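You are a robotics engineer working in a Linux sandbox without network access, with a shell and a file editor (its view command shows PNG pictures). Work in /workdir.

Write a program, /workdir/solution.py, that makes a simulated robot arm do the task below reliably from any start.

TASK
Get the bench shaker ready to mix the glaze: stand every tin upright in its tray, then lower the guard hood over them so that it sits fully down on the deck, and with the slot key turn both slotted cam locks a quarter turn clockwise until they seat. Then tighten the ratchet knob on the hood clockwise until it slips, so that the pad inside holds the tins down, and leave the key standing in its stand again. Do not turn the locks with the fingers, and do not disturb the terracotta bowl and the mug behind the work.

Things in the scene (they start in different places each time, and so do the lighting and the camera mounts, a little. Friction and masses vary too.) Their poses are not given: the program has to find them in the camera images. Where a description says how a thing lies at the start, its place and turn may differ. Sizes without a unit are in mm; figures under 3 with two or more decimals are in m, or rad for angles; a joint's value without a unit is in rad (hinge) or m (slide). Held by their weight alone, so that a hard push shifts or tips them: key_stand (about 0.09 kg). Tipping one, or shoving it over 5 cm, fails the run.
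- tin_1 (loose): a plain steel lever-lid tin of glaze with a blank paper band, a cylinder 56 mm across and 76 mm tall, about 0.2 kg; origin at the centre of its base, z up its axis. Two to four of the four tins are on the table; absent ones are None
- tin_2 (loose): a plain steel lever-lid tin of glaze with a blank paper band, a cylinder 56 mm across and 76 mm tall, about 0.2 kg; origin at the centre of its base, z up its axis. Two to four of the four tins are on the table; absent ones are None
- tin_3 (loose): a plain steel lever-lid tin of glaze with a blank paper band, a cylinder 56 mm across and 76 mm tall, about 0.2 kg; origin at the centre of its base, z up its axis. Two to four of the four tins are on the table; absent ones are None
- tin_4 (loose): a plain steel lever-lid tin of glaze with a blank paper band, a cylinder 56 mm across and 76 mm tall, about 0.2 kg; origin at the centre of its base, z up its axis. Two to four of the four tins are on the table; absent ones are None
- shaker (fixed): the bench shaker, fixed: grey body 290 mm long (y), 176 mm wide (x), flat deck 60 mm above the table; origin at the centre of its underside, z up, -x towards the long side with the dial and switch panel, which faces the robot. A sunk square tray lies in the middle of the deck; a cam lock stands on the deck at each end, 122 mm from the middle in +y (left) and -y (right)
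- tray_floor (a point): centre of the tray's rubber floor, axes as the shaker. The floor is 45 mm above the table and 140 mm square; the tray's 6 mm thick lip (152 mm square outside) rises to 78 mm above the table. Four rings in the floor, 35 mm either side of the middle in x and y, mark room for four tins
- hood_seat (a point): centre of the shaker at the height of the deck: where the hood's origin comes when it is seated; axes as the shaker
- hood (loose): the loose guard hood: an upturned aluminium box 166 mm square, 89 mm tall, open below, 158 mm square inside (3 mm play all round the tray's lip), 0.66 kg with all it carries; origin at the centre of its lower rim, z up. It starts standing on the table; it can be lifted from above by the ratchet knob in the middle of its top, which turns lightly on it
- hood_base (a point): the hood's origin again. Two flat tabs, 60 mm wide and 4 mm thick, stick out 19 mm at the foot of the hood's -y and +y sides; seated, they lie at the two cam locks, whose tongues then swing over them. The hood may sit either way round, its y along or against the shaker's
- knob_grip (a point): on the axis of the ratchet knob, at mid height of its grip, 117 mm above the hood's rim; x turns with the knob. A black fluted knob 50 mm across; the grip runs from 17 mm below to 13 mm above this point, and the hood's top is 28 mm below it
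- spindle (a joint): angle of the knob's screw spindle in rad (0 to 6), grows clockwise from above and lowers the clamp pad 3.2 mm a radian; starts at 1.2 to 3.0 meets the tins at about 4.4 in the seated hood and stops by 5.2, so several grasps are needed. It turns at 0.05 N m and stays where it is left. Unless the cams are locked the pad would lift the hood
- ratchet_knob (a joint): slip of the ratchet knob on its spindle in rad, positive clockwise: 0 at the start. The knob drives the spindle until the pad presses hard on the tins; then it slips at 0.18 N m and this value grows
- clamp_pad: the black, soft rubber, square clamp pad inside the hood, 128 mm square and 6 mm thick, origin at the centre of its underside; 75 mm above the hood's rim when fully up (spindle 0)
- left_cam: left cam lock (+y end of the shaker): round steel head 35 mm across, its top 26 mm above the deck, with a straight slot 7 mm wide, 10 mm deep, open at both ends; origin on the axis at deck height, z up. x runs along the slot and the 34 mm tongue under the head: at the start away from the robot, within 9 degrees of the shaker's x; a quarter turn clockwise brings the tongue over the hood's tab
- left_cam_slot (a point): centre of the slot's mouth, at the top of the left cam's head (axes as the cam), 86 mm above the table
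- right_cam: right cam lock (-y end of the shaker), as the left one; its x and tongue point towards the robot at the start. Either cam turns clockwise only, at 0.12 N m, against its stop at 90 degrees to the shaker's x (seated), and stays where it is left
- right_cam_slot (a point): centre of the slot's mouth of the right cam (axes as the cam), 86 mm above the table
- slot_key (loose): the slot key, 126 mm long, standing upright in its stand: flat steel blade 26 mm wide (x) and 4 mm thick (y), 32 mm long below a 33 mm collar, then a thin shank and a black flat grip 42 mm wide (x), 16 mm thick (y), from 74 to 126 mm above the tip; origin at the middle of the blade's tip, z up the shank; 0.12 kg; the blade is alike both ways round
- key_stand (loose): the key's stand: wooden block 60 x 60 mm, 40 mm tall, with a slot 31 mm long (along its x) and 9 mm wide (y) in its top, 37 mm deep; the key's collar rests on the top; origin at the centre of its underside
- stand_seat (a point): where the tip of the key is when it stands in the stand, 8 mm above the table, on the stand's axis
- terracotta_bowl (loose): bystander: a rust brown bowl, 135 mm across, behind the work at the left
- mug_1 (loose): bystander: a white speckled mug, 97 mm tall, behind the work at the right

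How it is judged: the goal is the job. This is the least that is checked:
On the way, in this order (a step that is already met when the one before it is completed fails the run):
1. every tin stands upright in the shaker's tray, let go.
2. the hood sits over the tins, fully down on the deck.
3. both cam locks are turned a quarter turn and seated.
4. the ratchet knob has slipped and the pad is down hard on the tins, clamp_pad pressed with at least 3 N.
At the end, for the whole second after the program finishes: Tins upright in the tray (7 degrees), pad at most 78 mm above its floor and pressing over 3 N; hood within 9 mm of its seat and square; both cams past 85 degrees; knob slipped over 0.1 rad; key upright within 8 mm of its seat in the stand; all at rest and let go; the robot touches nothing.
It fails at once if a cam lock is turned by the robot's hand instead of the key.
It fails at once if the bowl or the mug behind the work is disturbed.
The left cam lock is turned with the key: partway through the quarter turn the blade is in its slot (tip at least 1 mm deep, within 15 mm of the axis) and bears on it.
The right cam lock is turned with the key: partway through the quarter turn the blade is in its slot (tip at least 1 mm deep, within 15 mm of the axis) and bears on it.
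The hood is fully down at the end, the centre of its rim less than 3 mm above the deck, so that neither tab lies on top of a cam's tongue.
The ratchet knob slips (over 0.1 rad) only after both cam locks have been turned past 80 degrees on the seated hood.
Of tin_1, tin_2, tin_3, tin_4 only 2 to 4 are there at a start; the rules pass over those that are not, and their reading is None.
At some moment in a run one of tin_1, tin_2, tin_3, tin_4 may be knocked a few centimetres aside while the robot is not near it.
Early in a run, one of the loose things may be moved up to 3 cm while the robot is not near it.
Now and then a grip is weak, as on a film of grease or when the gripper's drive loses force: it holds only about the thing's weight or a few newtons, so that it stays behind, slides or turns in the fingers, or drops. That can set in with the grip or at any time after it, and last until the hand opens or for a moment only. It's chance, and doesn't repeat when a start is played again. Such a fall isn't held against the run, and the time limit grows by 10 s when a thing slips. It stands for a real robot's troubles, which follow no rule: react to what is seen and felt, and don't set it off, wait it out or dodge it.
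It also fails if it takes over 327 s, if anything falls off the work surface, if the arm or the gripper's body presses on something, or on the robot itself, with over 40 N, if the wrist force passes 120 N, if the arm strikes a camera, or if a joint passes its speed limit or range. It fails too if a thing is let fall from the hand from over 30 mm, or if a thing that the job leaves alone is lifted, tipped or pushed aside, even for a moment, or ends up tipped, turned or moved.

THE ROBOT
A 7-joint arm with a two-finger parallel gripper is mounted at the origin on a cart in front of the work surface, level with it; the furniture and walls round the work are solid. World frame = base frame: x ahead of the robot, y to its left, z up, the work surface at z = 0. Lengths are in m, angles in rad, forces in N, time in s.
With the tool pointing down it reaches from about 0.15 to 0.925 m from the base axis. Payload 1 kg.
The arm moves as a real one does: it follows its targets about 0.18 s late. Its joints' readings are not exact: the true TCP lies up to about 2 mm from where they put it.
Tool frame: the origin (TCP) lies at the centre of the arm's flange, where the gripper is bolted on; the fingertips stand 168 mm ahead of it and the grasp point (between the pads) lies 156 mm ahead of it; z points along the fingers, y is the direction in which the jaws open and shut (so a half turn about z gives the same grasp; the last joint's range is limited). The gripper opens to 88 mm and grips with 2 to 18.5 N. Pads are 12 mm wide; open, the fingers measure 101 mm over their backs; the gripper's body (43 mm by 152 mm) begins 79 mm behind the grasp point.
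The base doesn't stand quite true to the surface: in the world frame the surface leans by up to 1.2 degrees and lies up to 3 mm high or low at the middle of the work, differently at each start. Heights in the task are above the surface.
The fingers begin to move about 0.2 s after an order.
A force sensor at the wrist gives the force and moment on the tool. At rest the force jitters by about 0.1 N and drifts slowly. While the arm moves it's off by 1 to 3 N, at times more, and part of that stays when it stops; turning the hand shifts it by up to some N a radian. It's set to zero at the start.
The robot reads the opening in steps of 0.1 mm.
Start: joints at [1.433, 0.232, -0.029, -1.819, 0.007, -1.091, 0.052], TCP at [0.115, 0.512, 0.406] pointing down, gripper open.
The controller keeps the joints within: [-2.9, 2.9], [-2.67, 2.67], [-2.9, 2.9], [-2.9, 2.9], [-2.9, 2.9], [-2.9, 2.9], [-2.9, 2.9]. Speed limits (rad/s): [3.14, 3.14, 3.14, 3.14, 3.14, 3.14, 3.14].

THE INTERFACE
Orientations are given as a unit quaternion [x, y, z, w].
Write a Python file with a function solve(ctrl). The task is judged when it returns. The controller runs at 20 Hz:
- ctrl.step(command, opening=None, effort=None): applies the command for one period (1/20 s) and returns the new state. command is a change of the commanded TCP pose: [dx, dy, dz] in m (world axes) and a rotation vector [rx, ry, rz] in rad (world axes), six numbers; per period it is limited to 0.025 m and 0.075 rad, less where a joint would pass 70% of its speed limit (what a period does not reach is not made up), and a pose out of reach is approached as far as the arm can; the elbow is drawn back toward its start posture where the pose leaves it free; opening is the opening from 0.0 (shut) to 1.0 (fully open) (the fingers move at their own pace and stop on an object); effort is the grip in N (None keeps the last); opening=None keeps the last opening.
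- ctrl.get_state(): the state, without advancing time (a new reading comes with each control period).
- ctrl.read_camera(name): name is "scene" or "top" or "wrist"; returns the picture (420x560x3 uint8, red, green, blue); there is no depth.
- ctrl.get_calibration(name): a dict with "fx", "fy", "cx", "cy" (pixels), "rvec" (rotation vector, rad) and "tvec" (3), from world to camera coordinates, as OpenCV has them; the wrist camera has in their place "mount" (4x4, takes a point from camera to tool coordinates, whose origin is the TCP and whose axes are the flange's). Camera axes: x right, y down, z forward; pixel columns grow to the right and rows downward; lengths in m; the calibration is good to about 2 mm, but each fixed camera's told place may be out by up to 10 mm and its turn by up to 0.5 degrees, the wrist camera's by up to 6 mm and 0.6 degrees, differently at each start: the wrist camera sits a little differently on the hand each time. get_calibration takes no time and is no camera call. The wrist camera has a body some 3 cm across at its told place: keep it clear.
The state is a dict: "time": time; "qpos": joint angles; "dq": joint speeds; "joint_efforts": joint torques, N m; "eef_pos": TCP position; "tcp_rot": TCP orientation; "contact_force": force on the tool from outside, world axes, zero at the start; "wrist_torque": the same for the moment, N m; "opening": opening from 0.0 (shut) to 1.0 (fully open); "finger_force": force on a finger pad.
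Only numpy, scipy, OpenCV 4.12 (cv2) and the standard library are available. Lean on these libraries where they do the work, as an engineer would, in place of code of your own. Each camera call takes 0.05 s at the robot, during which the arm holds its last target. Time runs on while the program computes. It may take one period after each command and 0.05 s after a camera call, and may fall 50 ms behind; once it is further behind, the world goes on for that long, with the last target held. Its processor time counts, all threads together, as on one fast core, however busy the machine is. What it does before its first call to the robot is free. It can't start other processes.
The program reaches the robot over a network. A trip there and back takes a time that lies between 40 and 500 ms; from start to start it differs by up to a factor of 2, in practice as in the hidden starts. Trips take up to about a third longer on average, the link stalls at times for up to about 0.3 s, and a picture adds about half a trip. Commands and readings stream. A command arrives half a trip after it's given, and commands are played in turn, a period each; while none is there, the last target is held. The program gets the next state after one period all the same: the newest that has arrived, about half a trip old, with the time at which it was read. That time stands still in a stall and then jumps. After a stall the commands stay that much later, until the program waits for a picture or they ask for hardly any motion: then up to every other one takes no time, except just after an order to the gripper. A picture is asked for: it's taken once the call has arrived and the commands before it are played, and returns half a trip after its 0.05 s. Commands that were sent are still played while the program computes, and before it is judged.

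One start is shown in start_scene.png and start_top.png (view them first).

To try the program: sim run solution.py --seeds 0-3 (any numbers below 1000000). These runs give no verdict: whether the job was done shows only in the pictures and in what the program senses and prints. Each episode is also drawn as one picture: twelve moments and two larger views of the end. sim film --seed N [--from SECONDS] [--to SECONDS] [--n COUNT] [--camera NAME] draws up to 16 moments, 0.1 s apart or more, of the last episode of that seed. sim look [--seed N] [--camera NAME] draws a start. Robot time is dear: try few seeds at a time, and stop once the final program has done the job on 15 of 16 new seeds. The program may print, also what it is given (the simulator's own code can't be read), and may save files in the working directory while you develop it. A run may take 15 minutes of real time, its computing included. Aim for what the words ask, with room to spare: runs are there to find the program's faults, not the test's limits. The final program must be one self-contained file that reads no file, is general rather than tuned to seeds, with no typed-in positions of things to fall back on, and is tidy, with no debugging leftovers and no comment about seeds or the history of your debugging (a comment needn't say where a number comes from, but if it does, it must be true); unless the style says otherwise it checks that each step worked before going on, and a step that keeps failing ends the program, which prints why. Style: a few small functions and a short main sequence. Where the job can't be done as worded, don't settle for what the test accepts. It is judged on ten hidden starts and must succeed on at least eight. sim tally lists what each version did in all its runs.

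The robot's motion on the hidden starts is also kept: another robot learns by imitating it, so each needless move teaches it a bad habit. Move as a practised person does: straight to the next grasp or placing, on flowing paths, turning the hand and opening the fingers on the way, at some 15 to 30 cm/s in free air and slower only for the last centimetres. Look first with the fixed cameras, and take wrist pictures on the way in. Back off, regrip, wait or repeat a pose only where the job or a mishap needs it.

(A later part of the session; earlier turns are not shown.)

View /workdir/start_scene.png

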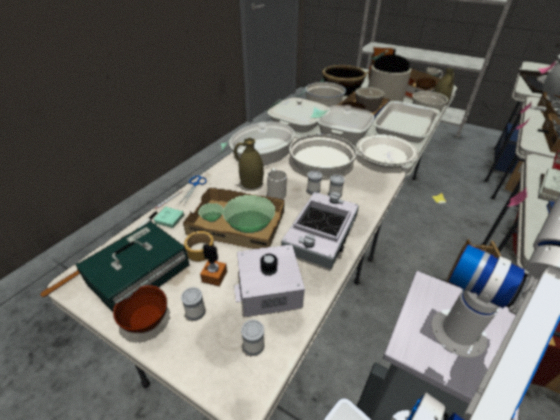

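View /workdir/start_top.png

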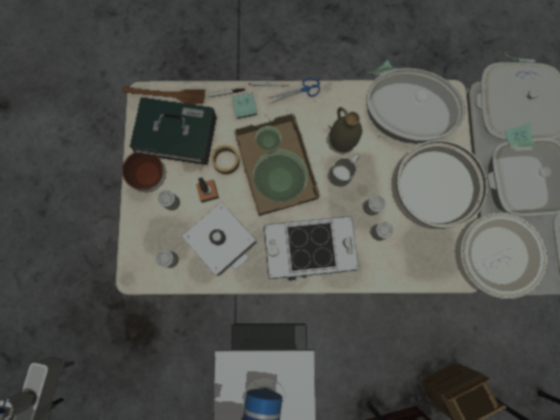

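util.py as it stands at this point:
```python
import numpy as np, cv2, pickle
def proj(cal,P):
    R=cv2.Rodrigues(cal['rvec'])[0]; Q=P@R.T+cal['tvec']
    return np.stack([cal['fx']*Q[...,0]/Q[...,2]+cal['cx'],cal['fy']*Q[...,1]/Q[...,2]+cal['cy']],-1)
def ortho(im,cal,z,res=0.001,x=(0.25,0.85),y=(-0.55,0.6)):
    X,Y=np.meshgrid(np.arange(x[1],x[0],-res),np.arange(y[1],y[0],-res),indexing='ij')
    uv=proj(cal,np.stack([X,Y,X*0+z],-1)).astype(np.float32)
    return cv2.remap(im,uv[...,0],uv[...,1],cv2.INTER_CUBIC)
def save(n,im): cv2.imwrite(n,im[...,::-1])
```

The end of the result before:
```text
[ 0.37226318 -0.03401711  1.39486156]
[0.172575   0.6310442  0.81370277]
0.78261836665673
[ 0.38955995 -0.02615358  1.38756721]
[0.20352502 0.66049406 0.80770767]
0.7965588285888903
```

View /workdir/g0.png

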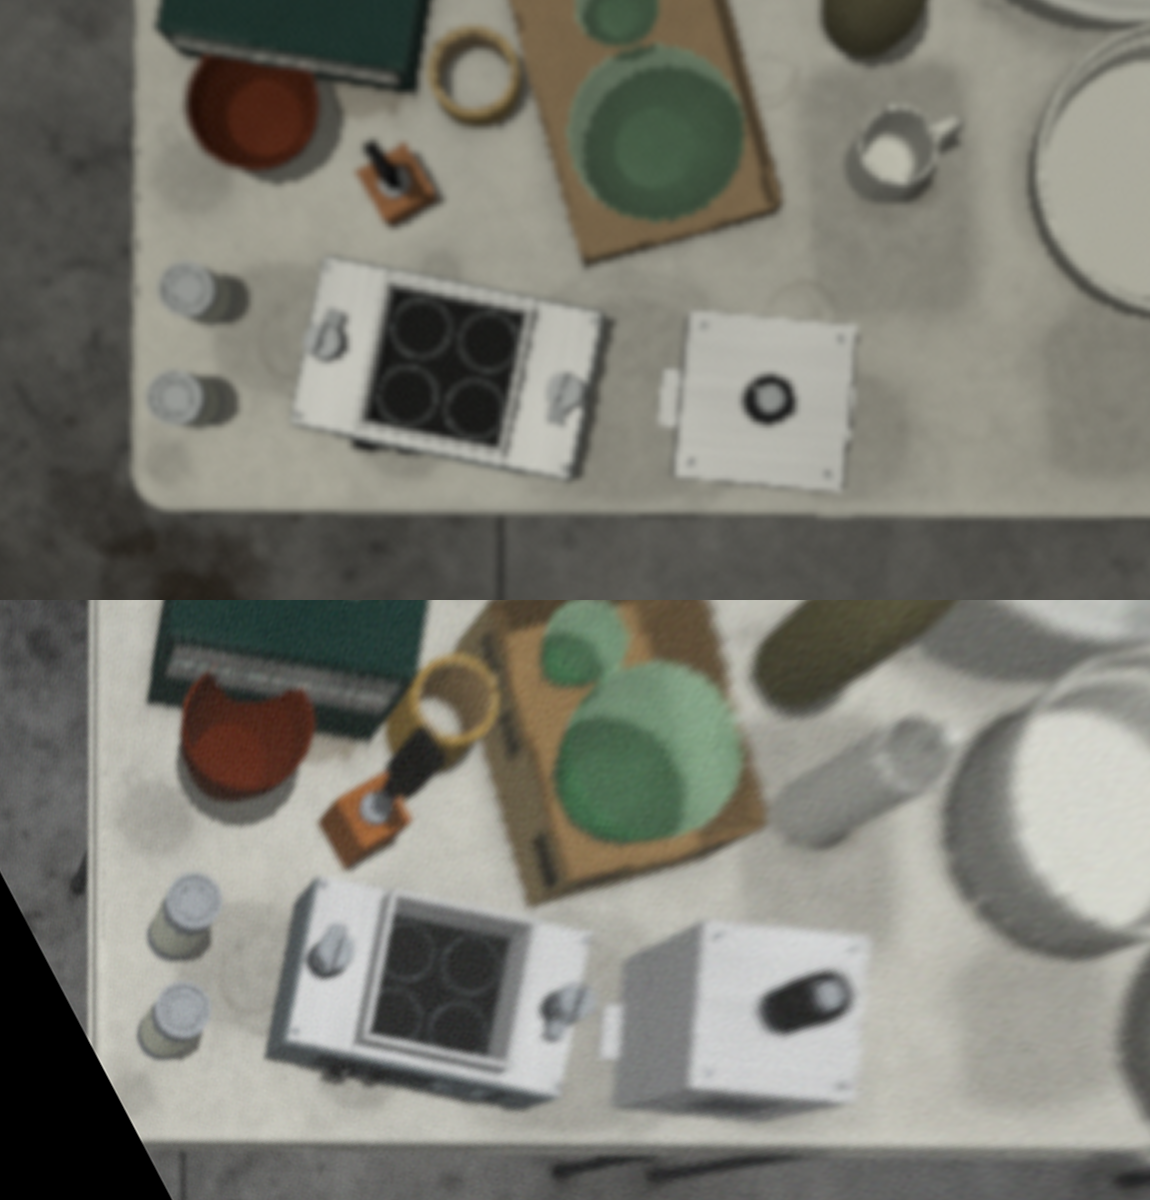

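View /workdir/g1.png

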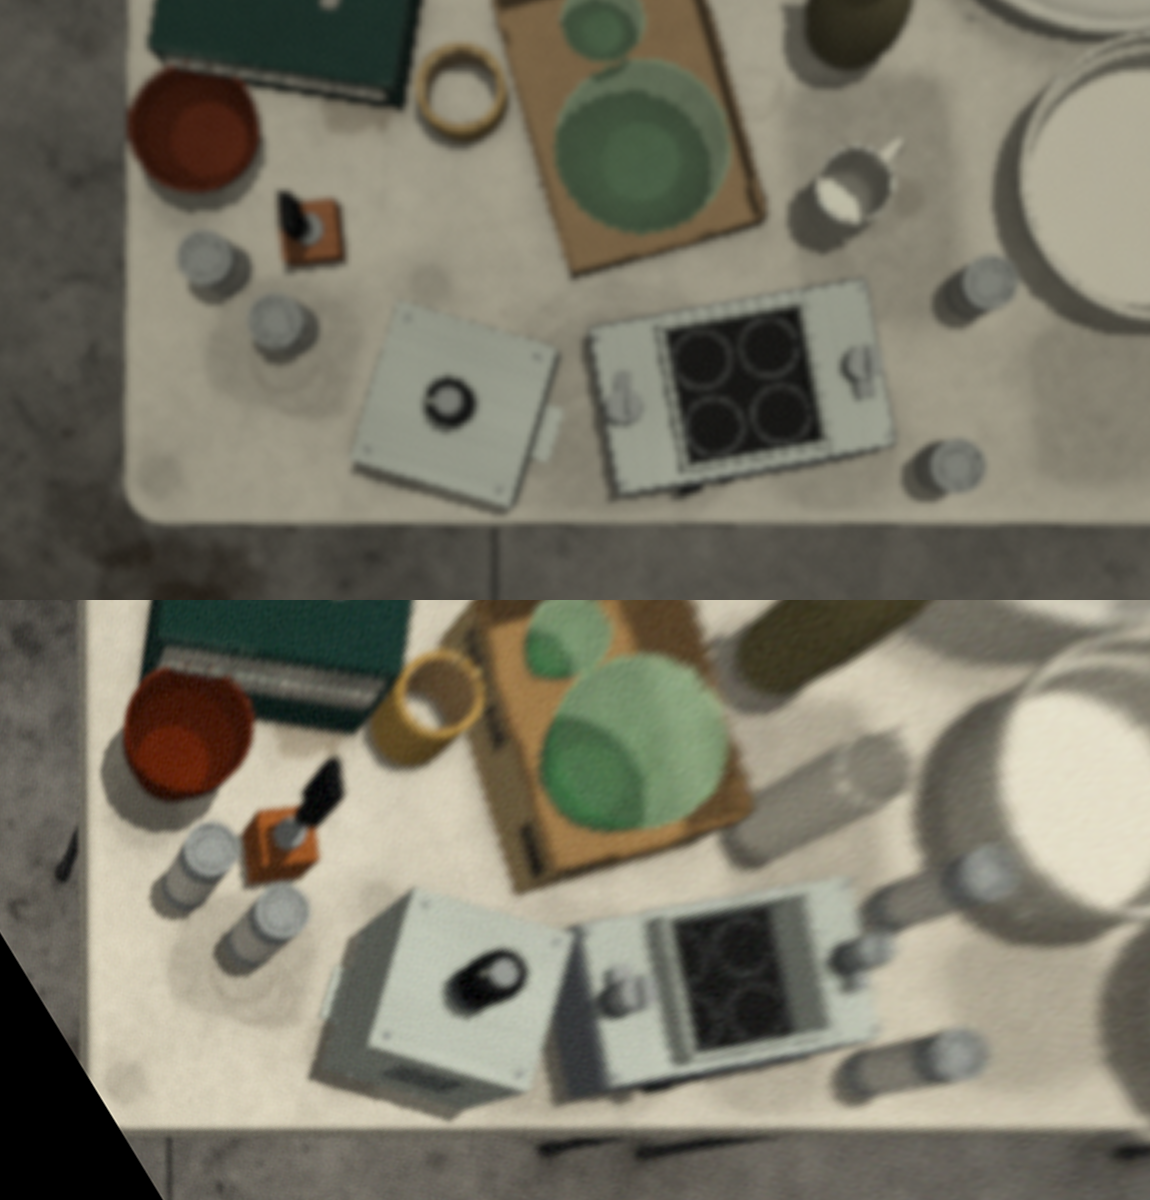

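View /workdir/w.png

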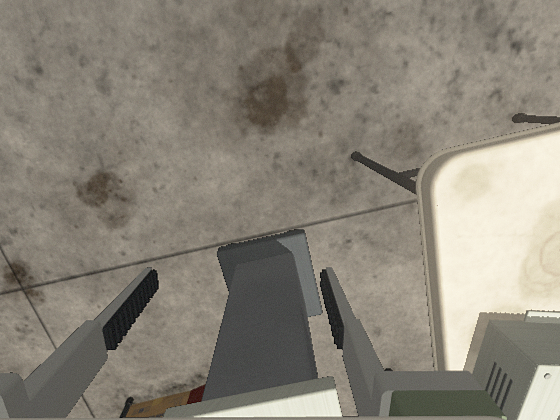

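```bash
cd /workdir; cat > ex1.py <<'E'
import numpy as np, cv2, pickle, time, os
from scipy.spatial.transform import Rotation as Ro
def down(y): return Ro.from_matrix([[np.cos(y),np.sin(y),0],[np.sin(y),-np.cos(y),0],[0,0,-1]])
def solve(ctrl):
    s=ctrl.get_state(); cur=np.r_[s['eef_pos'],0]; R=Ro.from_quat(s['tcp_rot']); m=R.as_matrix(); cur[3]=np.arctan2(m[1,0],m[0,0])
    log=[];pics=[]
    st={'cur':cur,'R':R}
    def step(p,o=None):
        Rn=down(p[3]); d=np.r_[p[:3]-st['cur'][:3],(Rn*st['R'].inv()).as_rotvec()]
        s=ctrl.step(d,o); st['cur']=p.copy(); st['R']=Rn; log.append((p.copy(),s)); return s
    def pic(tag):
        a=ctrl.get_state(); im=ctrl.read_camera('wrist'); b=ctrl.get_state(); pics.append((tag,im,a,b,len(log)))
    def go(x,y,z,yaw,o=None,tag='',wait=8,mid=False):
        a=st['cur'].copy(); b=np.array([x,y,z+0.156,yaw]); T=max(np.linalg.norm((b-a)[:3])/0.2,abs(b[3]-a[3])/0.9,0.6); n=int(T*20)
        for i in range(1,n+1):
            u=i/n; step(a+(b-a)*(3*u*u-2*u**3),o)
            if mid and i==n//2: pic(tag+'mid')
        if mid: pic(tag+'now')
        for i in range(wait): s=step(b,o)
        pic(tag); print(tag,s['time'],np.round((s['eef_pos']-b[:3])*1000,2),s['qpos'].round(2),s['contact_force'].round(2),s['wrist_torque'].round(3))
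    cal={n:ctrl.get_calibration(n) for n in('top','scene','wrist')}
    top=ctrl.read_camera('top');scene=ctrl.read_camera('scene')
    go(.452,.425,.14,0.7,tag='tin')
    go(.483,.152,.2,0.6,tag='sh1',mid=True)
    go(.483,.152,.2,-1.0,0.6,tag='sh2')
    go(.508,.271,.15,-.2,0.2,tag='camL',mid=True)
    go(.665,.203,.18,.5,0.5,tag='key')
    go(.458,.033,.17,-.2,0,tag='camR')
    go(.45,-.165,.2,1.5,1,tag='hood')
    go(.45,-.165,.15,0,1,tag='hood2')
    pickle.dump(dict(log=log,pics=pics,cal=cal,top=top,scene=scene),open('data/ex1.pkl','wb'))
E
sim run ex1.py --seeds 0; python3 - <<'E'
from util import *
d=pickle.load(open('data/ex1.pkl','rb'))
for t,im,a,b,n in d['pics']:
    print(t,a['time'],b['time'],a['eef_pos'],b['eef_pos'],d['log'][n-1][0][:3]); save(f'p_{t}.png',cv2.resize(im,None,fx=2,fy=2,interpolation=cv2.INTER_CUBIC))
P={t:im for t,im,*_ in d['pics']}
up=lambda k:cv2.resize(P[k],None,fx=1.5,fy=1.5,interpolation=cv2.INTER_CUBIC)
save('a.png',np.vstack([np.hstack([up('tin'),up('sh1')]),np.hstack([up('sh2'),up('camL')])]))
save('b.png',np.vstack([np.hstack([up('key'),up('camR')]),np.hstack([up('hood'),up('hood2')])]))
for p,s in d['log'][:70]: print(round(s['time'],3),p[:3].round(4),s['eef_pos'].round(4),s['contact_force'].round(1))
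E
```

View /workdir/a.png

View /workdir/b.png

```text
seed 0: ran (17.57 s)
  peaks (forces smoothed over 0.04 s; joint_speed as a share of its limit): {'wrist_N': 0.73, 'joint_speed': 0.54}
  printed:
    tin 2.4083 [-0.42  0.15  0.09] [ 0.91  0.53 -0.15 -1.68  0.09 -0.94  0.03] [ 1.78 -0.98 -0.29] [-0.031 -0.063 -0.013]
    sh1 4.5583 [0.04 0.02 0.28] [ 0.53  0.28 -0.19 -1.9   0.06 -0.97 -0.29] [ 2.15 -1.16 -0.21] [-0.042 -0.068 -0.011]
    sh2 6.825 [0.3  0.14 0.49] [ 0.62  0.3  -0.3  -1.88  0.11 -0.98  1.27] [ 1.31 -6.1  -0.09] [-0.205 -0.038 -0.048]
    camL 8.425 [-0.12 -0.6   0.71] [ 0.56  0.42 -0.02 -1.81  0.01 -0.91  0.73] [ 2.55 -4.11  0.14] [-0.139 -0.084 -0.045]
    key 9.7917 [-0.47  0.19  0.18] [ 0.26  0.57  0.13 -1.49 -0.08 -1.09 -0.1 ] [ 2.11 -1.62 -0.05] [-0.055 -0.086 -0.036]
    camR 11.6083 [ 0.6  -0.47  0.42] [ 0.25  0.23 -0.13 -2.04  0.04 -0.88  0.3 ] [ 2.55 -3.99  0.06] [-0.13  -0.098 -0.029]
    hood 13.975 [-0.24  0.33  0.48] [-0.26  0.2  -0.03 -1.98  0.01 -0.96 -1.79] [-1.06  0.33  0.4 ] [ 0.013  0.039 -0.   ]
    hood2 16.1417 [ 0.39 -0.16 -0.07] [-0.11  0.3  -0.21 -2.    0.08 -0.84 -0.37] [ 2.86 -3.12 -0.04] [-0.113 -0.085 -0.021]
seed 0 drawn, picture: /workdir/pics/film_3_0.png
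1 run
tin 2.4083 2.525 [0.45158251 0.42515234 0.29609262] [0.45198299 0.42557571 0.29571781] [0.452 0.425 0.296]
sh1mid 3.225 3.3417 [0.46128463 0.3462639  0.31399805] [0.46525089 0.3144817  0.32104239] [0.4675 0.2885 0.326 ]
sh1now 4.0417 4.1583 [0.48124797 0.17062758 0.35239763] [0.48256763 0.15814931 0.35504741] [0.483 0.152 0.356]
sh1 4.5583 4.675 [0.48304301 0.15201758 0.35627568] [0.48299695 0.15203745 0.35628078] [0.483 0.152 0.356]
sh2 6.825 6.9417 [0.48330184 0.15213762 0.35648867] [0.48324613 0.15203884 0.35649599] [0.483 0.152 0.356]
camLmid 7.3417 7.4583 [0.4858407  0.16898361 0.34932505] [0.48987917 0.18786795 0.34148299] [0.49439833 0.20625606 0.33320334]
camLnow 7.9083 8.025 [0.50297166 0.25074565 0.3150376 ] [0.50545083 0.26370153 0.30944166] [0.508 0.271 0.306]
camL 8.425 8.5417 [0.50788444 0.2703996  0.30671026] [0.50795123 0.27061805 0.30650878] [0.508 0.271 0.306]
key 9.7917 9.9083 [0.6645319  0.20319015 0.33618317] [0.66478135 0.20333033 0.33636302] [0.665 0.203 0.336]
camR 11.6083 11.725 [0.45860285 0.03253164 0.32642166] [0.45830996 0.03223241 0.32635405] [0.458 0.033 0.326]
hood 13.975 14.0917 [ 0.44975887 -0.16466932  0.35647746] [ 0.45004957 -0.1647448   0.3563306 ] [ 0.45  -0.165  0.356]
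hood2 16.1417 16.25 [ 0.45039287 -0.16515851  0.30593457] [ 0.45034486 -0.16505052  0.3057461 ] [ 0.45  -0.165  0.306]
0.258 [0.1157 0.5122 0.4054] [0.1149 0.5124 0.4056] [-0.  0.  0.]
0.308 [0.1179 0.5116 0.4047] [0.1149 0.5124 0.4056] [ 0.  -0.1 -0. ]
0.358 [0.1216 0.5107 0.4035] [0.1149 0.5124 0.4056] [-0.  -0.2  0. ]
0.408 [0.1265 0.5094 0.4019] [0.115  0.5124 0.4056] [-0.3 -0.1  0.2]
0.458 [0.1326 0.5078 0.3999] [0.1159 0.5124 0.4057] [-0.4 -0.   0. ]
0.508 [0.1399 0.5059 0.3975] [0.1181 0.512  0.4055] [-0.7  0.3 -0.1]
0.558 [0.1482 0.5038 0.3948] [0.1219 0.5113 0.4048] [-0.7  0.7 -0.3]
0.608 [0.1575 0.5014 0.3918] [0.1269 0.51   0.4032] [-0.8  0.2  0.2]
0.658 [0.1676 0.4987 0.3885] [0.133  0.5082 0.401 ] [-0.5  0.4  0.2]
0.708 [0.1785 0.4959 0.385 ] [0.1403 0.5063 0.3984] [-1.1 -0.2  0.4]
0.758 [0.1901 0.4929 0.3812] [0.1485 0.5041 0.3956] [-1.5 -0.9  0.7]
0.808 [0.2023 0.4897 0.3772] [0.1576 0.5017 0.3925] [-0.9 -0.2 -0.2]
0.858 [0.215  0.4864 0.3731] [0.1676 0.4991 0.3892] [ 0.5 -1.1 -0.1]
0.908 [0.2282 0.483  0.3688] [0.1783 0.4964 0.3856] [-0.1 -0.5 -0.8]
0.958 [0.2417 0.4795 0.3644] [0.1898 0.4935 0.3819] [-0.5 -0.7 -0.3]
1.008 [0.2555 0.476  0.3599] [0.2017 0.4903 0.3779] [ 0.9  0.3 -0.3]
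1.058 [0.2694 0.4723 0.3554] [0.2141 0.4867 0.3734] [0.3 0.6 0.1]
1.108 [0.2835 0.4687 0.3508] [0.2269 0.483  0.3688] [ 0.6  0.2 -0.3]
1.158 [0.2975 0.4651 0.3463] [0.2401 0.4795 0.3643] [ 1.  0. -0.]
1.208 [0.3114 0.4614 0.3417] [0.2536 0.4759 0.3599] [ 1.5  0.8 -0.4]
1.258 [0.3252 0.4579 0.3372] [0.2674 0.4724 0.3555] [ 0.3 -0.1 -0.1]
1.308 [0.3387 0.4544 0.3328] [0.2812 0.4688 0.351 ] [-0.6  0.1 -0.6]
1.358 [0.3519 0.451  0.3286] [0.295  0.4652 0.3465] [ 1.   1.4 -0.9]
1.408 [0.3646 0.4477 0.3244] [0.3088 0.4615 0.342 ] [ 0.8  0.5 -0.6]
1.458 [0.3768 0.4445 0.3205] [0.3224 0.458  0.3376] [ 1.3 -0.7 -0.6]
1.508 [0.3884 0.4415 0.3167] [0.3358 0.4544 0.3332] [ 2.  -0.2 -0.5]
1.558 [0.3993 0.4387 0.3131] [0.3489 0.451  0.3289] [ 0.6 -0.   0.2]
1.608 [0.4095 0.436  0.3098] [0.3615 0.4476 0.3248] [1.5 0.5 0.6]
1.658 [0.4187 0.4336 0.3068] [0.3737 0.4443 0.3208] [ 1.8 -0.7  0.4]
1.708 [0.427  0.4315 0.3041] [0.3853 0.4412 0.317 ] [ 2.2 -0.4 -0.3]
1.758 [0.4343 0.4296 0.3018] [0.3962 0.4383 0.3134] [ 1.5 -0.3 -0.8]
1.808 [0.4404 0.428  0.2998] [0.4064 0.4356 0.3101] [ 1.5 -0.4 -0.7]
1.858 [0.4454 0.4267 0.2982] [0.4157 0.433  0.307 ] [ 2.5 -1.5 -0.3]
1.908 [0.449  0.4258 0.297 ] [0.4242 0.4306 0.3044] [ 2.2 -1.2 -0.1]
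1.958 [0.4512 0.4252 0.2962] [0.4318 0.4284 0.3022] [ 2.5 -1.5 -0.3]
2.008 [0.452 0.425 0.296] [0.4384 0.4266 0.3005] [ 2.3 -1.4 -0.1]
2.058 [0.452 0.425 0.296] [0.4434 0.4253 0.2991] [ 2.2 -1.1 -0.1]
2.108 [0.452 0.425 0.296] [0.4469 0.4247 0.298 ] [ 2.  -0.9 -0.2]
2.158 [0.452 0.425 0.296] [0.4491 0.4245 0.2973] [ 1.8 -0.9 -0.4]
2.208 [0.452 0.425 0.296] [0.4503 0.4245 0.2968] [ 1.4 -0.9 -0.1]
2.258 [0.452 0.425 0.296] [0.4509 0.4247 0.2967] [ 1.8 -0.9  0. ]
2.308 [0.452 0.425 0.296] [0.4512 0.4248 0.2965] [ 1.6 -0.7  0.1]
2.358 [0.452 0.425 0.296] [0.4514 0.425  0.2963] [ 1.6 -0.9 -0.3]
2.408 [0.452 0.425 0.296] [0.4516 0.4252 0.2961] [ 1.8 -1.  -0.3]
2.575 [0.4521 0.424  0.2962] [0.4521 0.4256 0.2959] [ 1.8 -1.1 -0.1]
2.625 [0.4525 0.421  0.2969] [0.4522 0.4256 0.2961] [ 1.9 -1.1 -0.2]
2.675 [0.453  0.4163 0.2979] [0.4523 0.4254 0.2964] [ 2.  -0.8 -0.2]
2.725 [0.4537 0.4099 0.2993] [0.4524 0.4246 0.2966] [ 2.  -0.6 -0.6]
2.775 [0.4546 0.402  0.3011] [0.4525 0.4227 0.2969] [ 2.1 -0.5 -0.7]
2.825 [0.4557 0.3928 0.3031] [0.4527 0.4195 0.2975] [ 1.7 -0.5  0. ]
2.875 [0.4568 0.3823 0.3054] [0.4531 0.4148 0.2985] [ 2.  -1.  -0.2]
2.925 [0.4581 0.3709 0.3079] [0.4538 0.4086 0.2999] [ 2.6 -0.9 -0.3]
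2.975 [0.4595 0.3585 0.3106] [0.4545 0.4013 0.3015] [ 2.2 -0.8 -0.1]
3.025 [0.461  0.3454 0.3135] [0.4552 0.3929 0.3035] [ 1.7 -1.5  0.9]
3.075 [0.4626 0.3317 0.3165] [0.4563 0.383  0.3058] [1.9 0.2 0.4]
3.125 [0.4642 0.3176 0.3196] [0.4578 0.3717 0.3083] [ 1.9 -0.7 -0.4]
3.175 [0.4658 0.3031 0.3228] [0.4595 0.3594 0.3111] [ 1.6 -1.1 -0.7]
3.225 [0.4675 0.2885 0.326 ] [0.4613 0.3463 0.314 ] [ 1.8 -2.   0.3]
3.392 [0.4692 0.2739 0.3292] [0.4665 0.3035 0.3236] [ 1.5 -2.2  0.4]
3.442 [0.4708 0.2594 0.3324] [0.4673 0.2963 0.3252] [ 1.8 -1.4  0.5]
3.492 [0.4724 0.2453 0.3355] [0.4679 0.2905 0.3264] [ 2.  -0.1 -0.6]
3.542 [0.474  0.2316 0.3385] [0.4686 0.2828 0.3279] [ 2.3 -0.7 -1.3]
3.592 [0.4755 0.2185 0.3414] [0.4697 0.2725 0.3299] [ 1.6 -0.3 -0.2]
3.642 [0.4769 0.2061 0.3441] [0.4712 0.2602 0.3326] [ 1.2 -1.1 -1.4]
3.692 [0.4782 0.1947 0.3466] [0.4727 0.2473 0.3354] [ 1.8 -1.8  0.1]
3.742 [0.4793 0.1842 0.3489] [0.4743 0.2342 0.3383] [ 1.8 -1.6 -0.2]
3.792 [0.4804 0.175  0.3509] [0.4757 0.2215 0.3412] [ 2.  -1.9  0.2]
3.842 [0.4813 0.1671 0.3527] [0.4771 0.2094 0.3439] [ 2.6 -1.1  0.3]
3.892 [0.482  0.1607 0.3541] [0.4784 0.1981 0.3464] [ 2.4 -1.3 -0.7]
3.942 [0.4825 0.156  0.3551] [0.4794 0.1877 0.3487] [ 1.8 -1.  -0.9]
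```

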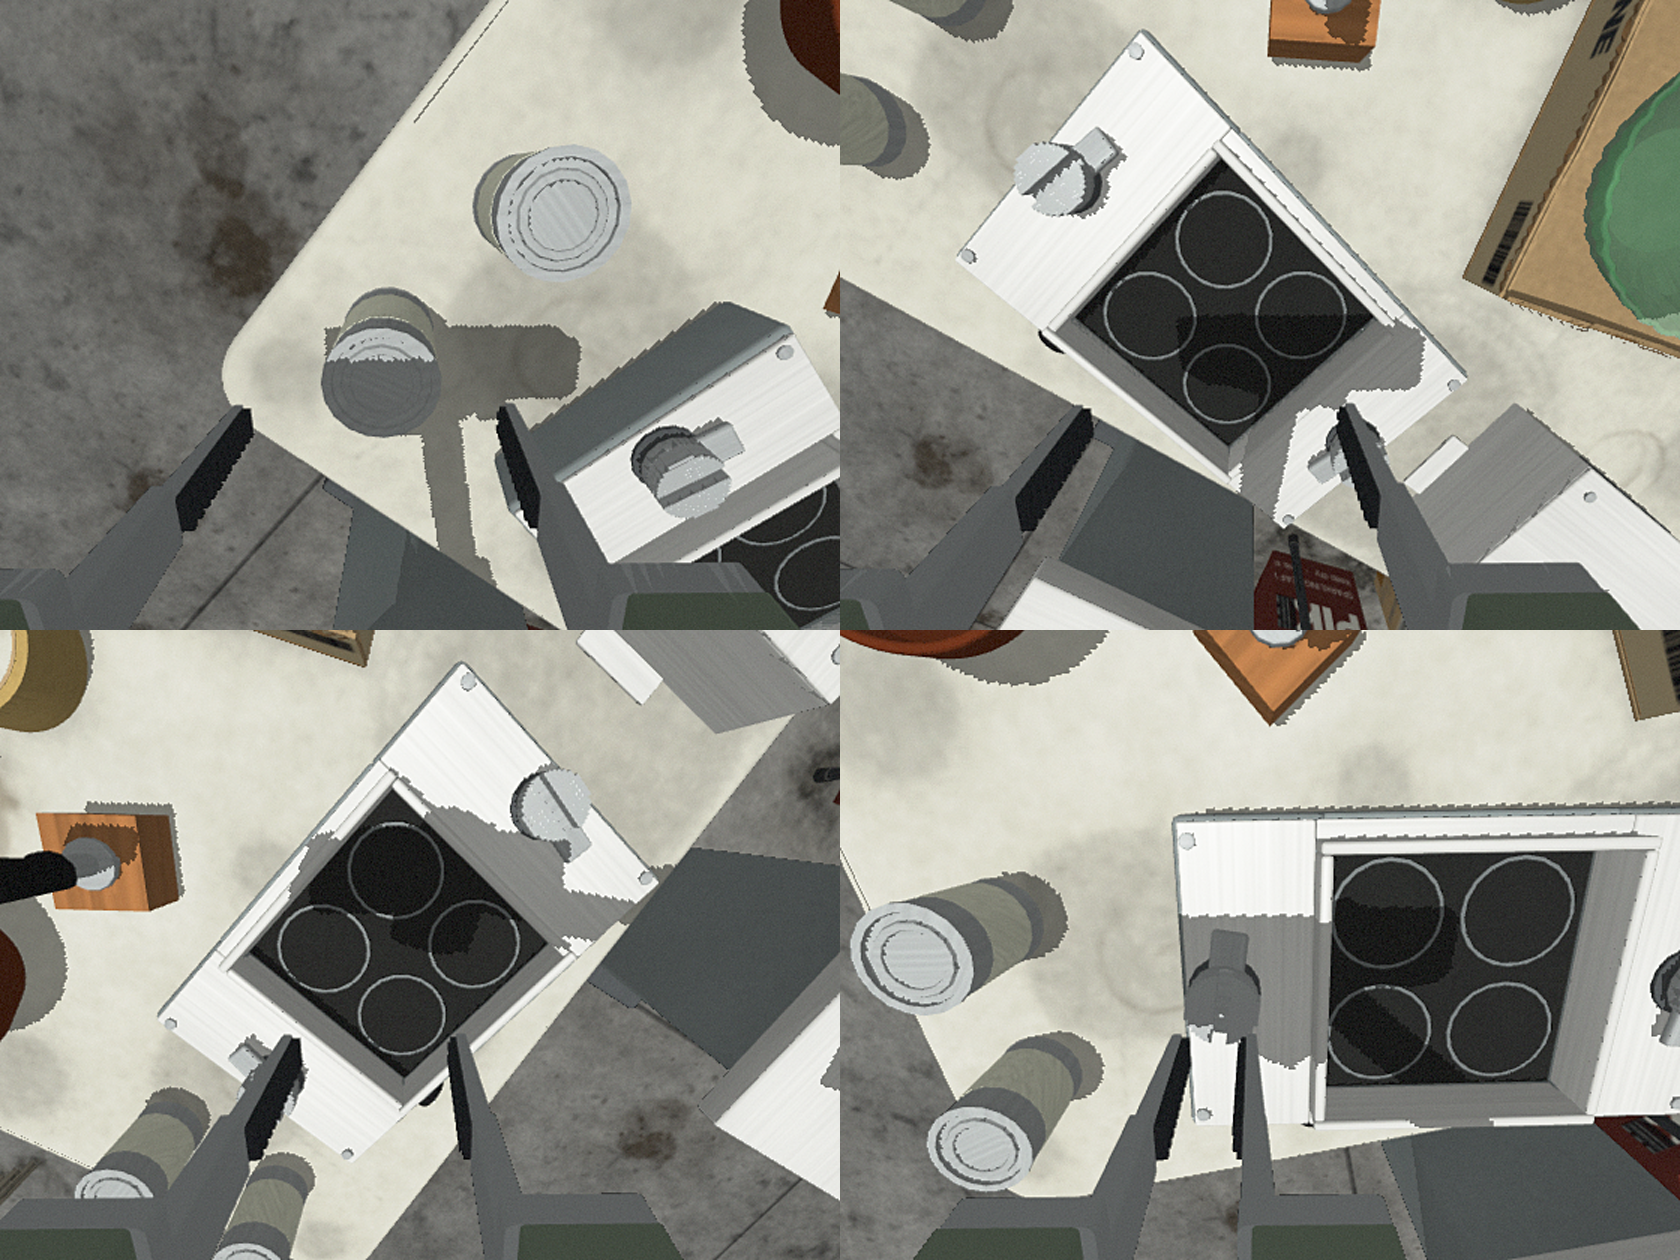

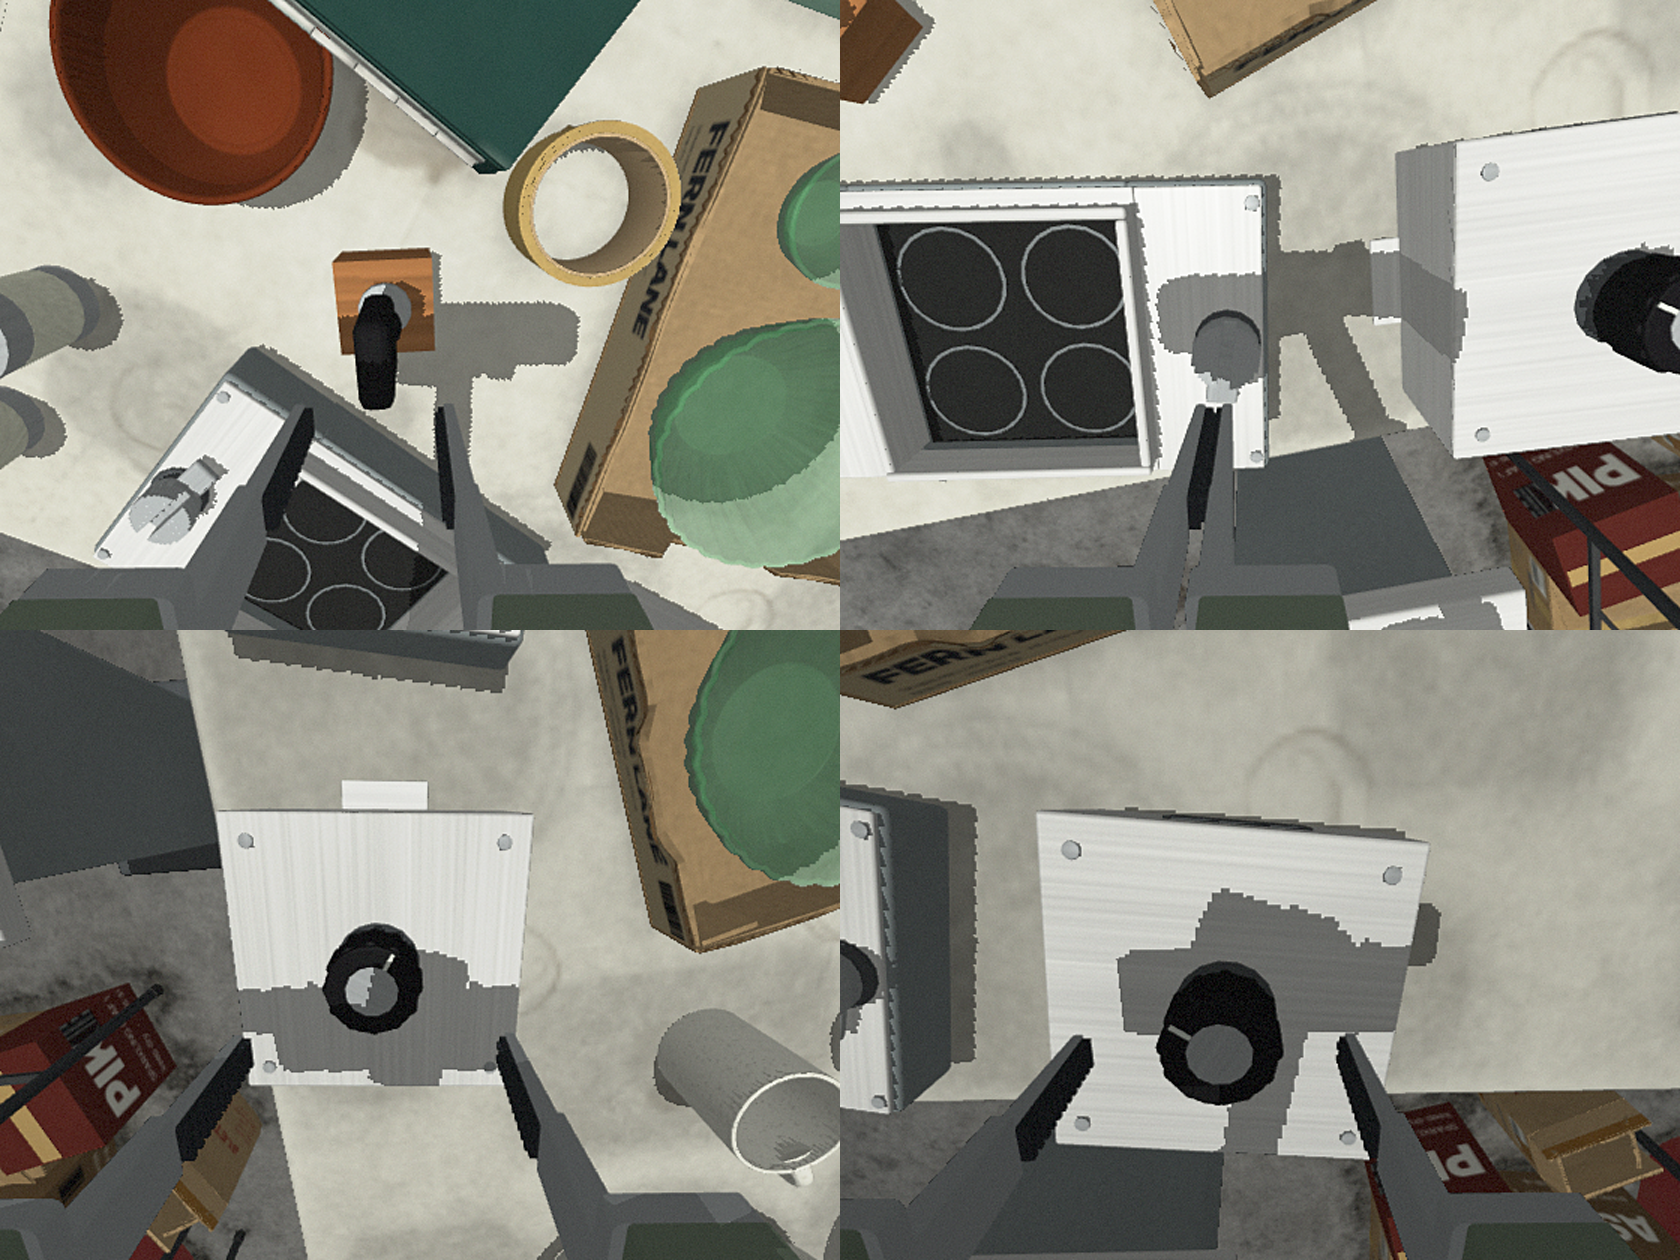

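```bash
cd /workdir; cat > an1.py <<'E'
from util import *
from scipy.spatial.transform import Rotation as Ro
from scipy.optimize import least_squares
from scipy.ndimage import map_coordinates
np.set_printoptions(precision=4,suppress=True,linewidth=150)
d=pickle.load(open('data/ex1.pkl','rb')); c=d['cal']['wrist']; M=c['mount']
def T(v):
    t=np.eye(4);t[:3,:3]=Ro.from_rotvec(v[3:]).as_matrix();t[:3,3]=v[:3];return t
def tool(s):
    t=np.eye(4);t[:3,:3]=Ro.from_quat(s['tcp_rot']).as_matrix();t[:3,3]=s['eef_pos'];return t
def pr(A,P):
    Q=P@A[:3,:3].T+A[:3,3]; return np.stack([c['fx']*Q[...,0]/Q[...,2]+c['cx'],c['fy']*Q[...,1]/Q[...,2]+c['cy']],-1)
a=np.linspace(0,2*np.pi,48,endpoint=False)
def rings(r): return np.vstack([np.c_[x+r*np.cos(a),y+r*np.sin(a),a*0+.0455] for x in(-.035,.035) for y in(-.035,.035)])
V={t:(im,tool(b)) for t,im,_,b,n in d['pics']}
obs={}
for t in['sh1','sh2','camL','camR','sh1now','camLmid','camLnow','sh1mid']:
    im,F=V[t]; g=cv2.GaussianBlur(im.astype(np.float32).mean(2),(0,0),.7); C=np.linalg.inv(F@M)
    rid=np.clip(g-cv2.medianBlur(g.astype(np.uint8),9),0,60)*(cv2.medianBlur(g.astype(np.uint8),9)<70); rb=cv2.GaussianBlur(rid,(0,0),1)
    best=max(((map_coordinates(rb,pr(C@T([.483+x,.152+y,0,0,0,w]),rings(.03))[:,::-1].T,order=1).sum(),x,y,w) for x in np.arange(-.024,.024,.002) for y in np.arange(-.024,.024,.002) for w in(-.25,-.2,-.15)))
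    x=np.array([.483+best[1],.152+best[2],0,0,0,best[3]]); r=.03
    for it in range(4):
        u=pr(C@T(x),rings(r)); n=pr(C@T(x),rings(r+1e-4))-u; n/=np.linalg.norm(n,axis=1)[:,None]
        s=np.arange(-3,3.01,.25); p=map_coordinates(rid,(u[:,None]+s[:,None]*n[:,None])[...,::-1].transpose(2,0,1),order=1)
        w=np.clip(p-.3*p.max(1)[:,None],0,None); off=(w*s).sum(1)/(w.sum(1)+1e-6); ok=p.max(1)>12; tg=u+off[:,None]*n
        f=lambda z:((pr(C@T(z[:6]),rings(z[6]))-tg)*n).sum(1)[ok]
        z=least_squares(f,np.r_[x,r],loss='cauchy',f_scale=.3).x; x=z[:6]; r=z[6]
    print(t,z,ok.sum(),np.median(abs(f(z)))); obs[t]=(tg[ok],n[ok],ok)
use=['sh1','sh2','camL','camR']
def f(z):
    return np.concatenate([((pr(np.linalg.inv(V[t][1]@M@T(z[7:]))@T(z[:6]),rings(z[6]))[obs[t][2]]-obs[t][0])*obs[t][1]).sum(1) for t in use]+[z[7:10]/.003*.3,z[10:]/.006*.3])
z=least_squares(f,np.r_[x,r,np.zeros(6)],loss='cauchy',f_scale=.3).x; print(z,np.median(abs(f(z))))
M2=M@T(z[7:]); S=T(z[:6])
for t in obs:
    C=np.linalg.inv(V[t][1]@M2)
    q=least_squares(lambda q:((pr(C@T(np.r_[q,0,0,0])@S,rings(z[6]))[obs[t][2]]-obs[t][0])*obs[t][1]).sum(1),np.zeros(3),loss='cauchy',f_scale=.3).x; print(t,q*1000)
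def orth(t,O,h,hx,hy,res):
    X,Y=np.meshgrid(np.arange(hx,-hx,-res),np.arange(hy,-hy,-res),indexing='ij')
    uv=pr(np.linalg.inv(V[t][1]@M2)@O,np.stack([X,Y,X*0+h],-1)).astype(np.float32); return cv2.remap(V[t][0],uv[...,0],uv[...,1],cv2.INTER_CUBIC)
save('a.png',np.vstack([np.hstack([orth(t,S,.06,.1,.16,.0004) for t in r]) for r in(use[:2],use[2:])]))
L=S@T([0,.122,0,0,0,0]);Rr=S@T([0,-.122,0,0,0,0])
save('b.png',np.vstack([np.hstack([orth(t,O,h,.04,.03,.0002) for t,O in[('sh1',L),('camL',L),('tin',L),('sh2',Rr),('camR',Rr)]]) for h in(.086,.076,.068)]))
E
python3 an1.py
```

View /workdir/a.png

View /workdir/b.png

```text
sh1 [ 0.4747  0.1517  0.0067  0.0164  0.0111 -0.1872  0.0293] 192 0.08003893067499548
sh2 [ 0.475   0.1564  0.0068  0.0177 -0.0031 -0.188   0.0293] 192 0.09175325205545934
camL [ 0.475   0.1535  0.0056  0.019   0.0029 -0.1865  0.0293] 183 0.08786523185648049
camR [ 0.4727  0.1542  0.0078  0.0201  0.0038 -0.1869  0.0293] 170 0.07760568161485412
sh1now [ 0.4756  0.1447  0.0081  0.0181  0.0113 -0.1904  0.0293] 192 0.0689472583910189
camLmid [ 0.4791  0.1677  0.0012  0.0174 -0.0002 -0.1057  0.0293] 190 0.08183820301482803
camLnow [ 0.481   0.1599  0.0024  0.0197  0.0043 -0.1399  0.0293] 192 0.09133884630001649
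sh1mid [ 0.4781  0.1308  0.0102  0.0167  0.0089 -0.1957  0.0293] 120 0.08120431133394401
[ 0.4771  0.154   0.0061  0.0093  0.0035 -0.1965  0.0293 -0.003  -0.0026 -0.0004  0.0012  0.007   0.0119] 0.08609658379873804
sh1 [-0.017  -0.0522 -0.0818]
sh2 [-0.0111 -0.0619  0.0822]
camL [0.0634 0.0742 0.0996]
camR [-0.0303  0.128  -0.131 ]
sh1now [ 0.7587 -7.1231  1.3945]
camLmid [ 3.915  13.1411 -7.3954]
camLnow [ 4.5636  4.9684 -2.8499]
sh1mid [  1.027  -20.8769   4.9189]
```

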